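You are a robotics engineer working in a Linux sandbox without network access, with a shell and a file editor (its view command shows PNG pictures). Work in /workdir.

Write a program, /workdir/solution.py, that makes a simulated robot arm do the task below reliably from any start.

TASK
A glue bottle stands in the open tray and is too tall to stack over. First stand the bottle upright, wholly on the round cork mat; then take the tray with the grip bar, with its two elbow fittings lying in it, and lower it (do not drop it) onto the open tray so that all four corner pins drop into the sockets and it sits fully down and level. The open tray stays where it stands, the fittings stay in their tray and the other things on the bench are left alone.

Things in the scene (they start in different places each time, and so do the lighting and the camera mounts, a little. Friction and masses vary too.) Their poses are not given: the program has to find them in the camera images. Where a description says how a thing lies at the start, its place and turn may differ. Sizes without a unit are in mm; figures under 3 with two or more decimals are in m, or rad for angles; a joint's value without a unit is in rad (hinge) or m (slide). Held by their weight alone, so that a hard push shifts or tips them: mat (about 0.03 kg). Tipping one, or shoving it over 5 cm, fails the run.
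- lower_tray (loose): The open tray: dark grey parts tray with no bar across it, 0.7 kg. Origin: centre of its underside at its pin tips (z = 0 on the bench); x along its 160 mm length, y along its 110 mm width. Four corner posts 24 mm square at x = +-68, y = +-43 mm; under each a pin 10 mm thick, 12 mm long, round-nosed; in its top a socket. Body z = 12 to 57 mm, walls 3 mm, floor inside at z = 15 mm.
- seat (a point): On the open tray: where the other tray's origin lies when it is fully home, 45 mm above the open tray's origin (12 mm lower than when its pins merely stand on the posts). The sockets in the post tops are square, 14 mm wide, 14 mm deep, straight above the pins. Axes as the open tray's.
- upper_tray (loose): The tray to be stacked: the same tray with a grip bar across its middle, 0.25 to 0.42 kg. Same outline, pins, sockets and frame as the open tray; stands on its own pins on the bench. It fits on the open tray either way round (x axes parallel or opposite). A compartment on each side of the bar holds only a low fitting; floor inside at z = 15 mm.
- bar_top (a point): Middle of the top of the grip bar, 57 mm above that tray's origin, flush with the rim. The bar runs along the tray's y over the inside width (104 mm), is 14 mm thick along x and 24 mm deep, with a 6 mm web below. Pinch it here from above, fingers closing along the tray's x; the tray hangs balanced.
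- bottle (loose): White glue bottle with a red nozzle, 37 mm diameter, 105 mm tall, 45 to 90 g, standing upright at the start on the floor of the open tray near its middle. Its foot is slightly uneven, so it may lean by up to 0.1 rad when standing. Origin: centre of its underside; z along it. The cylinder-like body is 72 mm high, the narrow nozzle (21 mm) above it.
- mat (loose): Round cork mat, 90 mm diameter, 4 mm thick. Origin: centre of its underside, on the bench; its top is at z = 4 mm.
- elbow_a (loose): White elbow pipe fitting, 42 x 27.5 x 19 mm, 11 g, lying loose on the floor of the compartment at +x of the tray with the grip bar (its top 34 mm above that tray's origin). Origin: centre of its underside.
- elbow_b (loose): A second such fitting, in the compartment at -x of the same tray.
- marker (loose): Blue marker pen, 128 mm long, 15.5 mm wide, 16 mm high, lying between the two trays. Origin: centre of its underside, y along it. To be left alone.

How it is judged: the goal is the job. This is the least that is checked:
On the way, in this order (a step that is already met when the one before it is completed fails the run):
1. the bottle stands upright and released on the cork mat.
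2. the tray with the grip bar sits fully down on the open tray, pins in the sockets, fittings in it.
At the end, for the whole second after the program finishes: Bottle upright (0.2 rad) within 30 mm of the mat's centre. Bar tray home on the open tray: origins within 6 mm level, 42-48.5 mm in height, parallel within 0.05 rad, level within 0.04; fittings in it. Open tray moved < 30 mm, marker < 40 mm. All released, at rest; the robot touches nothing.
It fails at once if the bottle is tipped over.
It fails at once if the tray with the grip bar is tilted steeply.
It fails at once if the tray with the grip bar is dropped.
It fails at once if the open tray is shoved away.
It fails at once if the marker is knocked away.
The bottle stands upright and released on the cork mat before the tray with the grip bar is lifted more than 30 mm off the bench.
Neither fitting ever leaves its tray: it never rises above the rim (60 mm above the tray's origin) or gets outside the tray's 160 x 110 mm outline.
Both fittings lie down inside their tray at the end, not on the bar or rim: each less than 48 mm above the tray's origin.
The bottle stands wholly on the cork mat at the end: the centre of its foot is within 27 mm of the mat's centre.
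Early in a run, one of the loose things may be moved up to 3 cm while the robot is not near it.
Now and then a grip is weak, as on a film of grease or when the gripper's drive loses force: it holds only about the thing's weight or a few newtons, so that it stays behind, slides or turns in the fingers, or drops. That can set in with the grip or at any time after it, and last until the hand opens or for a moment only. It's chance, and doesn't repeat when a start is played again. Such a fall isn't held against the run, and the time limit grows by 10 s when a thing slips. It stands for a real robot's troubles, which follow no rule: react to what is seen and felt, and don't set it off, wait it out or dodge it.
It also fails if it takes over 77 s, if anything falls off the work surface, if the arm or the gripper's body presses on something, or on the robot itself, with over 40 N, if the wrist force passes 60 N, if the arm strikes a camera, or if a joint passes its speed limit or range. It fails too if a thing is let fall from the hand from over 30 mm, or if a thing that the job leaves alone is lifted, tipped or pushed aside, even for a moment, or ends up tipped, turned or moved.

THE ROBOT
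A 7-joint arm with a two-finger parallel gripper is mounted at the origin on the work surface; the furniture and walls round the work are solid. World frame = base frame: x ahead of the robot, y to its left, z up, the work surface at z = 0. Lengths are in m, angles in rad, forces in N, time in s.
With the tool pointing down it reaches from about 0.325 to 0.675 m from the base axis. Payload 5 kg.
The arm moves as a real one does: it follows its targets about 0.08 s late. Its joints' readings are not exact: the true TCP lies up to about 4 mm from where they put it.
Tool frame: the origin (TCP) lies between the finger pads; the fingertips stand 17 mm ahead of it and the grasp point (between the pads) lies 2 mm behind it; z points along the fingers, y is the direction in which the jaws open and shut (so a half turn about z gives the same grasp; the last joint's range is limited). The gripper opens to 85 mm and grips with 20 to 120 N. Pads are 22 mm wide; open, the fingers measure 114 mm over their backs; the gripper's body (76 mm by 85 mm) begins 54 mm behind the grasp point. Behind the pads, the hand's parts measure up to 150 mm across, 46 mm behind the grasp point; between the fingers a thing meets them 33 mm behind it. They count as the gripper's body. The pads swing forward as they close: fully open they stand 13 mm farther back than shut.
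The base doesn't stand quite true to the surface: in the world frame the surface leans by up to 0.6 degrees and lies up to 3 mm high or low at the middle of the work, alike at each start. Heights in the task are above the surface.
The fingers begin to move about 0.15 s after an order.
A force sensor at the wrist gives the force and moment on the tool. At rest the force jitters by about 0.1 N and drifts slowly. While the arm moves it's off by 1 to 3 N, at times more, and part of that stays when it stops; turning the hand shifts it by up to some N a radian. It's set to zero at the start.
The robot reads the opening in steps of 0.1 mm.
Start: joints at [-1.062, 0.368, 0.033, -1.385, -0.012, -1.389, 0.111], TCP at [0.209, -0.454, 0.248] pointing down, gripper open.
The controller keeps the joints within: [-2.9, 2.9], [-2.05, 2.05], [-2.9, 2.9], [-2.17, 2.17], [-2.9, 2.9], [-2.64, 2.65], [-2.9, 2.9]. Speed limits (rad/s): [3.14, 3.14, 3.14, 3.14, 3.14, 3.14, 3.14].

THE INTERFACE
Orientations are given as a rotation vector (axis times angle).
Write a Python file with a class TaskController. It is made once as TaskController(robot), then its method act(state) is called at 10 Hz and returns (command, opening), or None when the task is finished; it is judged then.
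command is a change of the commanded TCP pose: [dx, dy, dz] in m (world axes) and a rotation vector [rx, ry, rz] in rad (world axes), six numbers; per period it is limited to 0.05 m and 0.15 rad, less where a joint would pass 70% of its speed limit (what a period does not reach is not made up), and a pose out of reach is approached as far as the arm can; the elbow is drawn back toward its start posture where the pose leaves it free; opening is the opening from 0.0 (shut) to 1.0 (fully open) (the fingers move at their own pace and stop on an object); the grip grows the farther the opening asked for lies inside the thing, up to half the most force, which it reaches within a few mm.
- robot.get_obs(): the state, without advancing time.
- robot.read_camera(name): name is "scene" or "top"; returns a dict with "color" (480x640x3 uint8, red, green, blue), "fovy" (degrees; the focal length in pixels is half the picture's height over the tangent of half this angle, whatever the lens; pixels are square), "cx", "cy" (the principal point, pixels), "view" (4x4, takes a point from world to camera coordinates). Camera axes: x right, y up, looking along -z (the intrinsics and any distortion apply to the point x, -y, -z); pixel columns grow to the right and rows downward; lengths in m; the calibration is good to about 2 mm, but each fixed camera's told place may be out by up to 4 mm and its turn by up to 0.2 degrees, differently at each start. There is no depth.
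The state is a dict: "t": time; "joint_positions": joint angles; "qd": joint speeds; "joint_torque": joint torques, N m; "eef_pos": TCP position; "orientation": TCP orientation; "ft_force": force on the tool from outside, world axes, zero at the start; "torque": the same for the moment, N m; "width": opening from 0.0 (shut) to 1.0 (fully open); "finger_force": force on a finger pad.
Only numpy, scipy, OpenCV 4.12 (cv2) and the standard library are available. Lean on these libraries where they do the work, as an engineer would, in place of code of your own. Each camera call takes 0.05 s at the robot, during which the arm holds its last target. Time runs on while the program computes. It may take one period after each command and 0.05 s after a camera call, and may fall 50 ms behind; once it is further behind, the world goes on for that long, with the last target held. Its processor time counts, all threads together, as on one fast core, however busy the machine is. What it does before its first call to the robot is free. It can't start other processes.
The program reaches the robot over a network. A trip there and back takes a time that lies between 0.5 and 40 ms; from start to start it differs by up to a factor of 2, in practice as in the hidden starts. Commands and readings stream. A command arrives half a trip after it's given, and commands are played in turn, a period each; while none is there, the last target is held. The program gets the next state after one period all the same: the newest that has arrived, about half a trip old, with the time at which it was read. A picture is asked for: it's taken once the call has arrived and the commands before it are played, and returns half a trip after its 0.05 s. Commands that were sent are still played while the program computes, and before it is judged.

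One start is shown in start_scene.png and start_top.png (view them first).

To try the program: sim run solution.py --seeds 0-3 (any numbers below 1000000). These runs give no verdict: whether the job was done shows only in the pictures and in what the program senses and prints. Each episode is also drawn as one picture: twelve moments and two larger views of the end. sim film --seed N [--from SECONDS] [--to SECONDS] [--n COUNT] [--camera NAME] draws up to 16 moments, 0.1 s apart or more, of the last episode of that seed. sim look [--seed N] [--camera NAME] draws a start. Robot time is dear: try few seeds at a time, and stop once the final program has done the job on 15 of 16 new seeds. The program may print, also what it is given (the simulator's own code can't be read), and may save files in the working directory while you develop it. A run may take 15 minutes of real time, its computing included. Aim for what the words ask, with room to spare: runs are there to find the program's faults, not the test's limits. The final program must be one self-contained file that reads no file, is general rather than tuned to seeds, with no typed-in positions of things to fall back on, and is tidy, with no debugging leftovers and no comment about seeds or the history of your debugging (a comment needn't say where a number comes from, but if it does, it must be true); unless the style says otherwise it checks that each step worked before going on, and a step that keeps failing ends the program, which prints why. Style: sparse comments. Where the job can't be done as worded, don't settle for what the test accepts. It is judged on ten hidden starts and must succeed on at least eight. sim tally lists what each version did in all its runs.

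View /workdir/start_scene.png

View /workdir/start_top.png

```bash
cd /workdir; ls -la; sim --help; sim run --help; sim look --help; sim film --help; nproc; python3 -V
```

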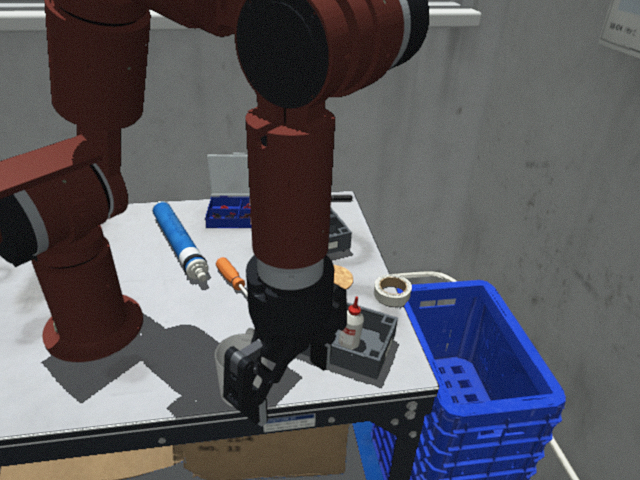

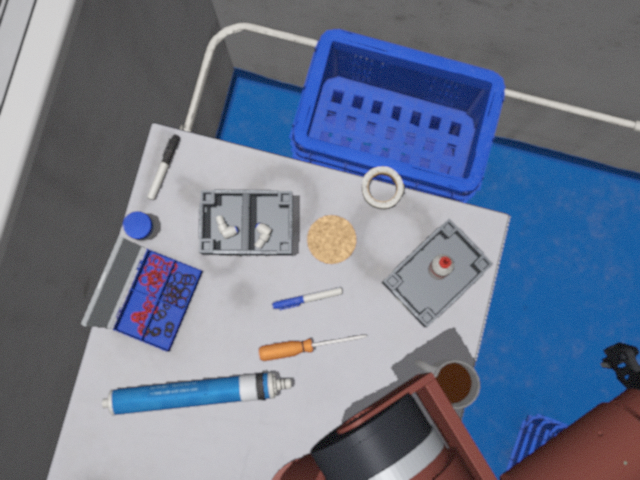

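```text
total 1012
drwxr-xr-x  3 agent agent   4096 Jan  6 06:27 .
drwxr-xr-x 23 root  root    4096 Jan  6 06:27 ..
drwxr-xr-x  2 agent agent   4096 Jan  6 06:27 pics
-rw-r--r--  1 agent agent 537717 Jan  1  1970 start_scene.png
-rw-r--r--  1 agent agent 480960 Jan  1  1970 start_top.png
usage: sim [-h] {run,look,film,tally} ...

positional arguments:
  {run,look,film,tally}

options:
  -h, --help            show this help message and exit
usage: sim run [-h] [--seeds SEEDS] [--film] program

positional arguments:
  program

options:
  -h, --help     show this help message and exit
  --seeds SEEDS
  --film
usage: sim look [-h] [--seed SEED] [--camera CAMERA]

options:
  -h, --help       show this help message and exit
  --seed SEED
  --camera CAMERA
usage: sim film [-h] [--seed SEED] [--from START] [--to STOP] [--n N]
                [--camera CAMERA]

options:
  -h, --help       show this help message and exit
  --seed SEED
  --from START
  --to STOP
  --n N
  --camera CAMERA
4
Python 3.13.15
```

```bash
cd /workdir; for s in 1 2 3; do sim look --seed $s --camera top; done; sim look --seed 1; ls -la pics; sim tally; python3 -c "import matplotlib, PIL; print('ok')"; pip list 2>/dev/null
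```

```text
picture: /workdir/pics/look_1.png
picture: /workdir/pics/look_2.png
picture: /workdir/pics/look_3.png
picture: /workdir/pics/look_4.png
total 1956
drwxr-xr-x 2 agent agent   4096 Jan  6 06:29 .
drwxr-xr-x 3 agent agent   4096 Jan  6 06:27 ..
-rw-r--r-- 1 agent agent 481060 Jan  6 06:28 look_1.png
-rw-r--r-- 1 agent agent 482085 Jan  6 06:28 look_2.png
-rw-r--r-- 1 agent agent 484220 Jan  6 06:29 look_3.png
-rw-r--r-- 1 agent agent 537983 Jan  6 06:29 look_4.png
no runs yet
Traceback (most recent call last):
  File "<string>", line 1, in <module>
    import matplotlib, PIL; print('ok')
    ^^^^^^^^^^^^^^^^^^^^^^
ModuleNotFoundError: No module named 'matplotlib'
```

View /workdir/pics/look_1.png

View /workdir/pics/look_2.png

View /workdir/pics/look_3.png

View /workdir/pics/look_4.png

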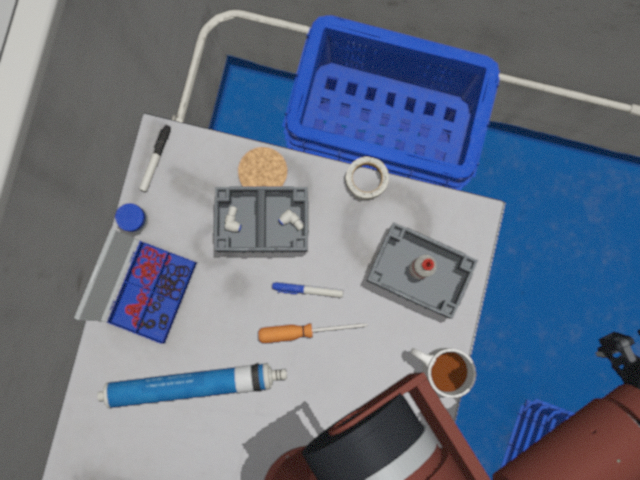

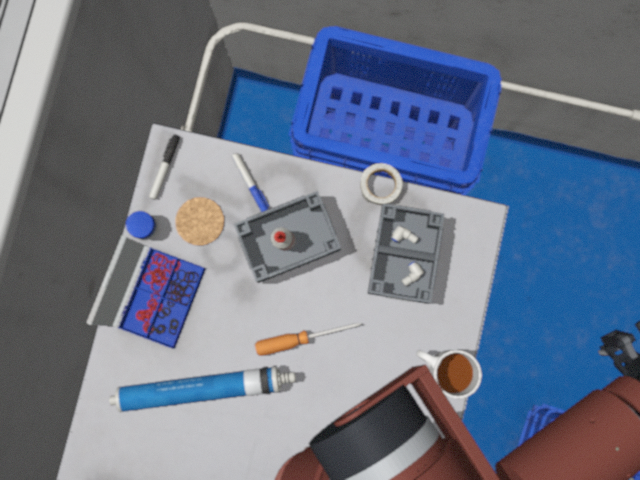

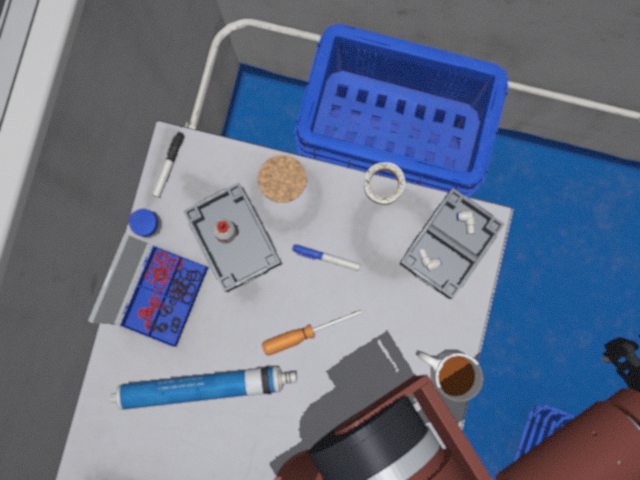

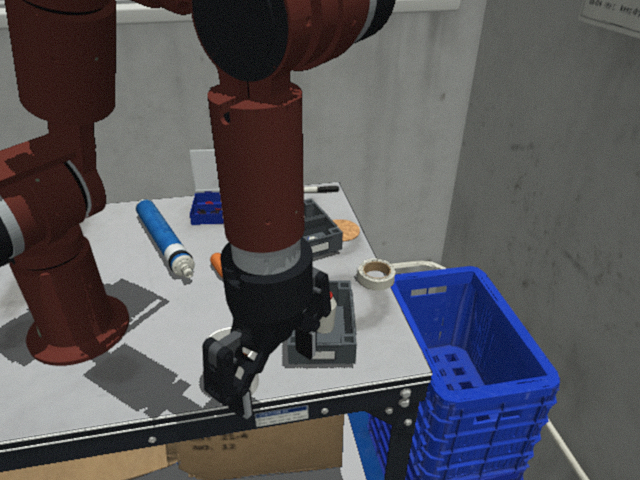

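```bash
cd /workdir; mkdir -p d; cat > probe.py <<'E'
import numpy as np, pickle, time, os
class TaskController:
    def __init__(s, robot):
        s.r=robot; s.n=0
    def act(s, st):
        s.n+=1
        if s.n==1:
            print(st); print([a for a in dir(s.r)])
            o={}
            for c in ('top','scene'):
                o[c]=[s.r.read_camera(c) for _ in range(2)]
                print(c,{k:v for k,v in o[c][0].items() if k!='color'})
            pickle.dump(o,open('d/p_%d.pkl'%(time.time()*10%1e7),'wb'))
        if s.n>1: return None
        return np.zeros(6),1.0
E
sim run probe.py --seeds 0-1; ls d pics
```

```text
seed 0: ran (1.66 s)
  peaks (forces smoothed over 0.04 s; joint_speed as a share of its limit): {'wrist_N': 0.02, 'joint_speed': 0.0}
  printed:
    {'t': 0.0, 'joint_positions': array([-1.06180423,  0.36781592,  0.03281538, -1.38548751, -0.01193421,
           -1.38890262,  0.11140361]), 'qd': array([-8.23626974e-04, -4.60876694e-04, -9.36263218e-04,  5.92145264e-04,
            3.72569928e-04,  3.20948097e-04,  1.38970668e-05]), 'joint_torque': array([ 1.96505897e-01, -3.52302263e+01, -1.56709051e+00,  1.56590711e+01,
           -9.99092048e-01, -2.65848488e-02,  6.40254226e-02]), 'eef_pos': array([ 0.20877545, -0.45421139,  0.248116  ]), 'orientation': array([-2.64472194e+00,  1.69515042e+00,  5.48525186e-04]), 'ft_force': array([0., 0., 0.]), 'torque': array([-0.00228727, -0.00147949, -0.00344041]), 'finger_force': 0.0, 'width': 1.0005386416861828}
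    ['MotionError', '__class__', '__delattr__', '__dict__', '__dir__', '__doc__', '__eq__', '__format__', '__ge__', '__getattribute__', '__getstate__', '__gt__', '__hash__', '__init__', '__init_subclass__', '__le__', '__lt__', '__module__', '__ne__', '__new__', '__reduce__', '__reduce_ex__', '__repr__', '__setattr__', '__sizeof__', '__str__', '__subclasshook__', '__weakref__', 'get_obs', 'read_camera']
    top {'fovy': 34.803458477094786, 'cx': 327.76793843490987, 'cy': 245.60427532730114, 'view': array([[ 0.00409598, -0.99995343,  0.00873832, -0.01629827],
           [ 0.99341857,  0.00506917,  0.11442835, -0.46124407],
           [-0.11446732,  0.00821211,  0.99339307, -1.32357351],
           [ 0.        ,  0.        ,  0.        ,  1.        ]])}
    scene {'fovy': 51.43381245855287, 'cx': 316.9613697872825, 'cy': 241.9564413187633, 'view': array([[ 0.90007792, -0.43494088, -0.02619476, -0.40544707],
           [ 0.27015192,  0.50987092,  0.81673104, -0.14536457],
           [-0.34187377, -0.74219814,  0.57642367, -0.91937688],
           [ 0.        ,  0.        ,  0.        ,  1.        ]])}
seed 1: ran (1.65 s)
  peaks (forces smoothed over 0.04 s; joint_speed as a share of its limit): {'wrist_N': 0.02, 'joint_speed': 0.0}
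  printed:
    {'t': 0.0, 'joint_positions': array([-1.06180189,  0.36781807,  0.03281211, -1.38548984, -0.01193355,
           -1.38889642,  0.11139897]), 'qd': array([-0.00068995, -0.00012138,  0.00080784,  0.00138299,  0.00048732,
           -0.00037295,  0.0002758 ]), 'joint_torque': array([ 2.05837860e-01, -3.51607877e+01, -1.53370881e+00,  1.57417301e+01,
           -9.37236963e-01,  8.44648106e-05,  6.29381998e-02]), 'eef_pos': array([ 0.20877577, -0.45421218,  0.24811421]), 'orientation': array([-2.64472615e+00,  1.69514597e+00,  5.46469098e-04]), 'ft_force': array([0., 0., 0.]), 'torque': array([ 0.00339503, -0.00776768,  0.00229815]), 'finger_force': 0.0, 'width': 1.0005386416861828}
    ['MotionError', '__class__', '__delattr__', '__dict__', '__dir__', '__doc__', '__eq__', '__format__', '__ge__', '__getattribute__', '__getstate__', '__gt__', '__hash__', '__init__', '__init_subclass__', '__le__', '__lt__', '__module__', '__ne__', '__new__', '__reduce__', '__reduce_ex__', '__repr__', '__setattr__', '__sizeof__', '__str__', '__subclasshook__', '__weakref__', 'get_obs', 'read_camera']
    top {'fovy': 34.803458477094786, 'cx': 327.76793843490987, 'cy': 245.60427532730114, 'view': array([[-0.01927546, -0.99973125,  0.01287972, -0.02617444],
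           [ 0.99577361, -0.01803899,  0.09005279, -0.43087969],
           [-0.08979625,  0.0145611 ,  0.99585371, -1.33130382],
           [ 0.        ,  0.        ,  0.        ,  1.        ]])}
    scene {'fovy': 51.43381245855287, 'cx': 316.9613697872825, 'cy': 241.9564413187633, 'view': array([[ 0.89883747, -0.4382752 , -0.00245847, -0.42904414],
           [ 0.25413311,  0.51660285,  0.81764164, -0.15593196],
           [-0.357082  , -0.73555173,  0.57572224, -0.89629711],
           [ 0.        ,  0.        ,  0.        ,  1.        ]])}
seed 0 drawn, picture: /workdir/pics/film_2_0.png
seed 1 drawn, picture: /workdir/pics/film_2_1.png
2 run
d:
p_2169709.pkl
p_2169717.pkl

pics:
film_2_0.png
film_2_1.png
look_1.png
look_2.png
look_3.png
look_4.png
```

```bash
cd /workdir; cat > z.py <<'E'
import pickle,glob,cv2,numpy as np
ims=[]
for f in sorted(glob.glob('d/p_*.pkl')):
    o=pickle.load(open(f,'rb'))
    a=o['top'][0]['color'];b=o['top'][1]['color']
    print(np.std(a.astype(float)-b)/1.41, a.mean(),b.mean())
    ims.append(cv2.resize(a[140:340,180:520,::-1],None,fx=4,fy=4,interpolation=cv2.INTER_CUBIC))
cv2.imwrite('z.png',np.vstack(ims))
E
python3 z.py
```

View /workdir/z.png

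View /workdir/pics/film_2_0.png

```text
2.2508575297532496 117.61646375868055 117.61746202256944
2.094719668172657 125.84143446180556 125.85722222222222
```

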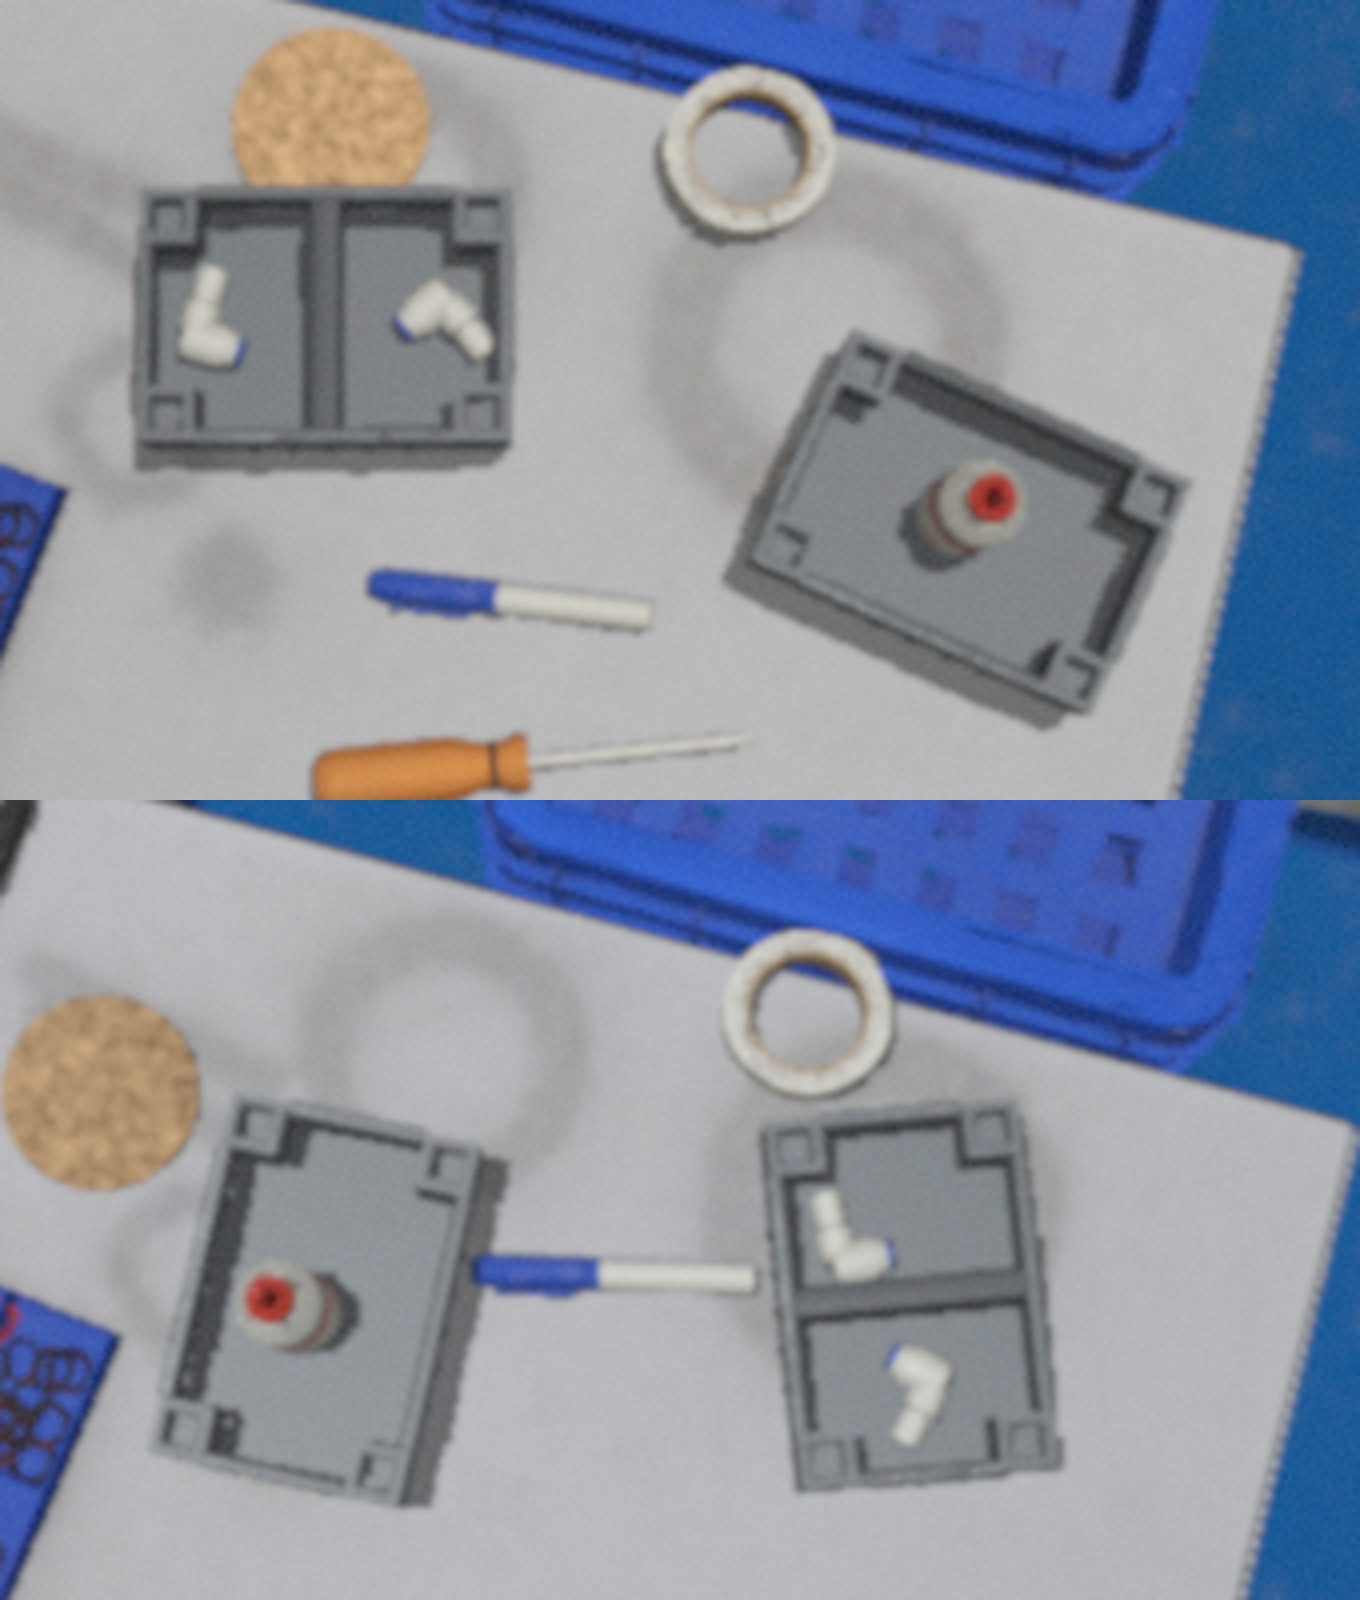

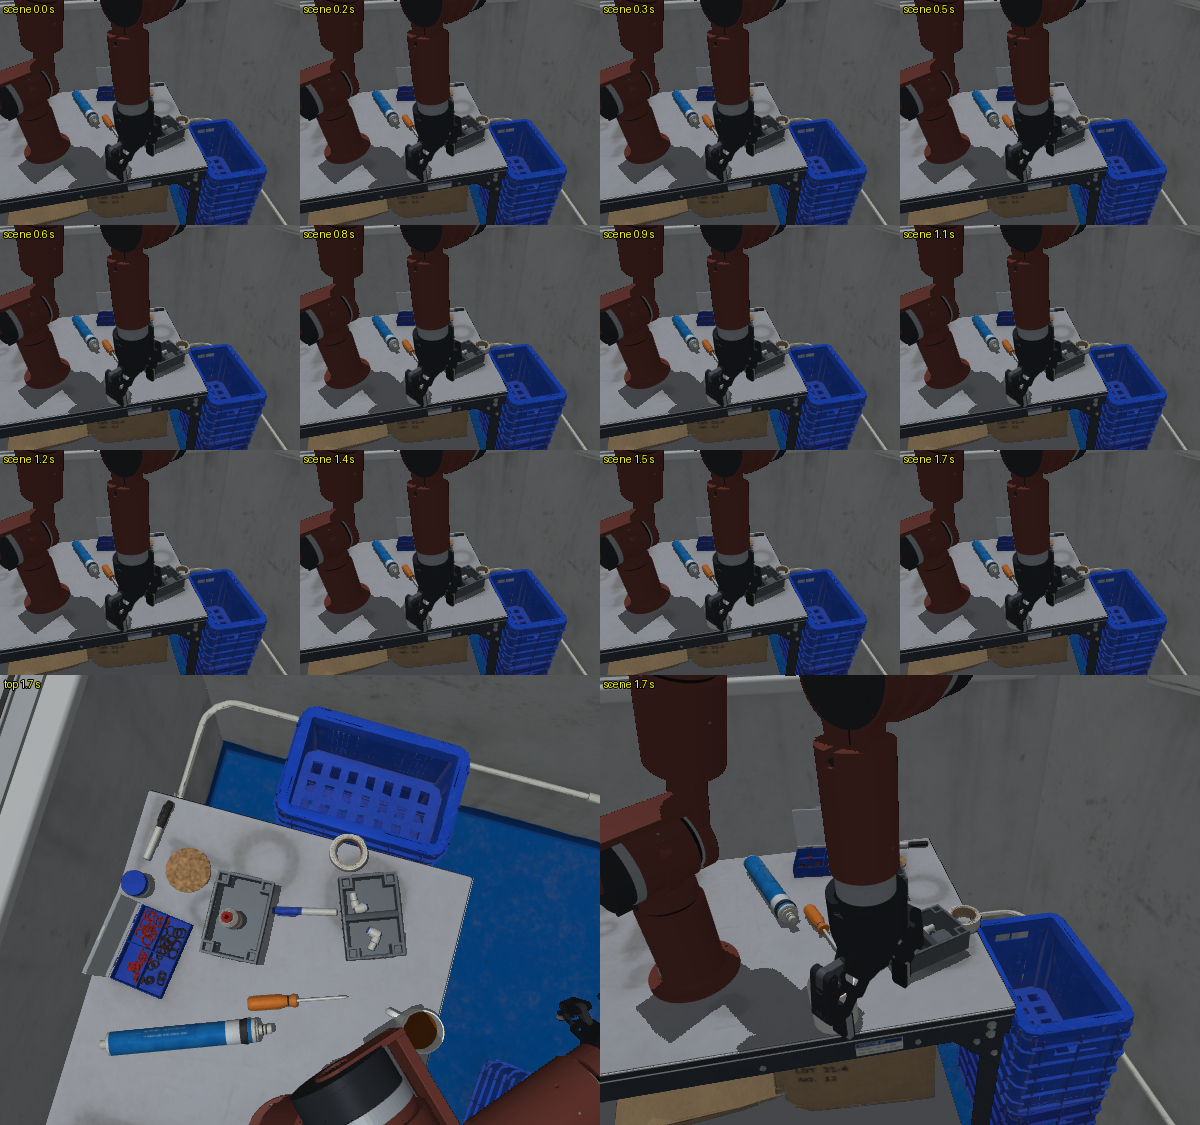

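```bash
cd /workdir; cat > vis.py <<'E'
import cv2
import numpy as np
from scipy.optimize import minimize
from scipy.spatial.transform import Rotation

cv2.setNumThreads(1)
RIM, FLOOR, PIN = 0.057, 0.015, 0.012
HALF = np.array([0.080, 0.055])

def rot_z(a):
    c, s = np.cos(a), np.sin(a)
    return np.array([[c, -s, 0], [s, c, 0], [0, 0, 1.0]])

def wrap(a, period=np.pi):
    return (a + period / 2) % period - period / 2

def sample(img, uv):
    flat = uv.reshape(-1, uv.shape[-2], 2).astype(np.float32)
    out = cv2.remap(img, flat, None, cv2.INTER_LINEAR)
    return out.reshape(uv.shape[:-1] + img.shape[2:])

class View:
    def __init__(self, frame):
        self.rgb = frame["color"]
        view = np.asarray(frame["view"], float)
        f = self.rgb.shape[0] / 2 / np.tan(np.radians(frame["fovy"]) / 2)
        K = np.array([[f, 0, frame["cx"]], [0, f, frame["cy"]], [0, 0, 1]])
        self.P = K @ np.diag([1.0, -1, -1]) @ view[:3]
        self.eye = -view[:3, :3].T @ view[:3, 3]
        self.hsv = cv2.cvtColor(cv2.GaussianBlur(self.rgb, (0, 0), 0.7), cv2.COLOR_RGB2HSV)
        grey = np.log(cv2.cvtColor(self.rgb, cv2.COLOR_RGB2GRAY).astype(np.float32) + 20)
        self.grad = np.dstack([cv2.Scharr(grey, -1, 1, 0), cv2.Scharr(grey, -1, 0, 1)]) / 32

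    def project(self, p):
        h = p @ self.P[:, :3].T + self.P[:, 3]
        return h[..., :2] / h[..., 2:]

    def on_plane(self, uv, z):
        uv = np.asarray(uv, float)
        ray = np.concatenate([uv, np.ones_like(uv[..., :1])], -1) @ np.linalg.inv(self.P[:, :3]).T
        return self.eye + ray * (z - self.eye[2]) / ray[..., 2:]

def tray_model(bar):
    boxes, lines = [((-80, -55, 12), (80, 55, 15))], []
    def box(x0, x1, y0, y1, z0, z1):
        boxes.append(((min(x0, x1), min(y0, y1), z0), (max(x0, x1), max(y0, y1), z1)))
    def chain(xy, z):
        lines.extend(((*a, z), (*b, z)) for a, b in zip(xy, xy[1:]))
    for a in (-1, 1):
        box(-80, 80, 52 * a, 55 * a, 12, 57)
        box(77 * a, 80 * a, -55, 55, 12, 57)
        for b in (-1, 1):
            def m(*xy):
                return [(a * x, b * y) for x, y in xy]
            box(56 * a, 80 * a, 31 * b, 55 * b, 12, 57)
            for z in (12, 57):
                chain(m((0, 55), (80, 55), (80, 0)), z)
            for z in (15, 57):
                chain(m((7 if bar else 0, 52), (56, 52), (56, 31), (77, 31), (77, 0)), z)
            chain(m((61, 36), (75, 36), (75, 50), (61, 50), (61, 36)), 57)
            lines.append(((80 * a, 55 * b, 12), (80 * a, 55 * b, 57)))
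            if bar:
                chain(m((7, 0), (7, 52)), 57)
    if bar:
        box(-7, 7, -52, 52, 33, 57)
        box(-3, 3, -52, 52, 15, 33)
    pts, dirs = [], []
    for p, q in np.array(lines, float):
        length = np.linalg.norm(q - p)
        n = max(int(length / 4), 1)
        pts += [p + (q - p) * (i + 0.5) / n for i in range(n)]
        dirs += [(q - p) / length] * n
    return np.array(pts) / 1000, np.array(dirs), np.array(boxes) / 1000

MODELS = {bar: tray_model(bar) for bar in (False, True)}

def blocked(pts, eye, boxes):
    d = eye - pts
    d /= np.linalg.norm(d, axis=1, keepdims=True)
    t = (boxes[None] - pts[:, None, None]) / (d[:, None, None] + 1e-12)
    near, far = t.min(2).max(2), t.max(2).min(2)
    return (far > np.maximum(near, 0) + 5e-4).any(1)

class TrayEdges:
    def __init__(self, view, pose, bar, hidden=None):
        pts, dirs, boxes = MODELS[bar]
        R = rot_z(pose[3])
        world = pts @ R.T + pose[:3]
        keep = ~blocked(pts, (view.eye - pose[:3]) @ R, boxes)
        if hidden is not None:
            keep &= ~hidden(view, world)
        along = view.project(world + 0.001 * dirs @ R.T) - view.project(world)
        size = np.linalg.norm(along, axis=1)
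        keep &= size > 0.2
        self.view, self.pts = view, pts[keep]
        self.along = (along / size[:, None])[keep].astype(np.float32)
        self.normal = self.along[:, ::-1] * np.float32([1, -1])
    def uv(self, poses):
        poses = np.atleast_2d(poses)
        c, s = np.cos(poses[:, 3:]), np.sin(poses[:, 3:])
        x, y, z = self.pts.T
        world = np.stack([c * x - s * y, s * x + c * y, z + 0 * c], -1) + poses[:, None, :3]
        return self.view.project(world)
    def strength(self, poses):
        g = sample(self.view.grad, self.uv(poses))
        e = np.abs((g * self.normal).sum(-1)) - np.abs((g * self.along).sum(-1))
        return np.tanh(np.maximum(e, 0) / 0.15)

def grid(*axes):
    return np.stack(np.meshgrid(*axes, indexing="ij"), -1).reshape(-1, len(axes))

def fit_tray(views, pose, bar, reach=0.012, turn=0.09, hidden=None):
    pose = np.array(pose, float)
    for r, t, n in ((reach, turn, int(reach / 0.002)), (0.002, 0.02, 2), (0.0008, 0.008, 2), (0.0003, 0.003, 2)):
        edges = [TrayEdges(v, pose, bar, hidden) for v in views]
        s = np.linspace(-r, r, 2 * n + 1)
        poses = pose + grid(s, s, [0], np.linspace(-t, t, 2 * min(n, 3) + 1))
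        score = np.hstack([e.strength(poses) for e in edges]).mean(1)
        pose = poses[score.argmax()]
    return pose, score.max()

CELL = 0.004
XS, YS = np.arange(0.16, 0.80, CELL), np.arange(-0.48, 0.48, CELL)
def plan_view(view, img, z):
    return sample(img, view.project(grid(XS, YS, [z]).reshape(len(XS), len(YS), 3)))

def tray_candidates(view, count=3):
    hsv = plan_view(view, view.hsv, RIM).astype(np.float32)
    neutral = hsv[..., 1] < 60
    bench = np.percentile(hsv[..., 2][neutral], 85)
    grey = (neutral & (hsv[..., 2] < 0.87 * bench)).astype(np.float32)
    ...
E
cat > z.py <<'E'
import pickle,glob,cv2,numpy as np
from vis import *
ims=[]
for f in sorted(glob.glob('d/p_*.pkl')):
    o=pickle.load(open(f,'rb'))
    v=View(o['top'][0]); print(v.eye)
    p=plan_view(v,v.rgb,RIM)
    ims.append(cv2.resize(p[::-1,::-1,::-1],None,fx=4,fy=4,interpolation=cv2.INTER_CUBIC))
cv2.imwrite('z.png',np.vstack(ims))
for n,pts in (('start_top.png',[(420,290),(330,240),(445,262),(350,200),(300,320),(280,350),(360,380),(455,380),(300,220),(440,355)]),('pics/look_3.png',[(240,260),(283,178),(226,226),(350,200),(440,240),(380,360)]),('pics/look_2.png',[(300,230),(200,220),(283,238),(300,300),(420,230),(340,260)])):
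    h=cv2.cvtColor(cv2.imread(n),cv2.COLOR_BGR2HSV)
    print([tuple(map(int,np.median(h[y-1:y+2,x-1:x+2].reshape(-1,3),0))) for x,y in pts])
E
python3 z.py
```

View /workdir/z.png

```text
[ 0.30900801 -0.01455479  1.36492288]
[ 0.30676927 -0.00309006  1.36775057]
[(107, 16, 159), (17, 94, 211), (1, 176, 122), (130, 4, 194), (126, 6, 201), (15, 153, 233), (120, 8, 200), (12, 191, 70), (140, 4, 155), (132, 9, 108)]
[(109, 16, 170), (15, 96, 185), (1, 165, 160), (120, 7, 188), (105, 18, 65), (120, 15, 100)]
[(103, 15, 146), (16, 99, 195), (3, 178, 127), (120, 4, 197), (105, 17, 138), (135, 3, 187)]
```

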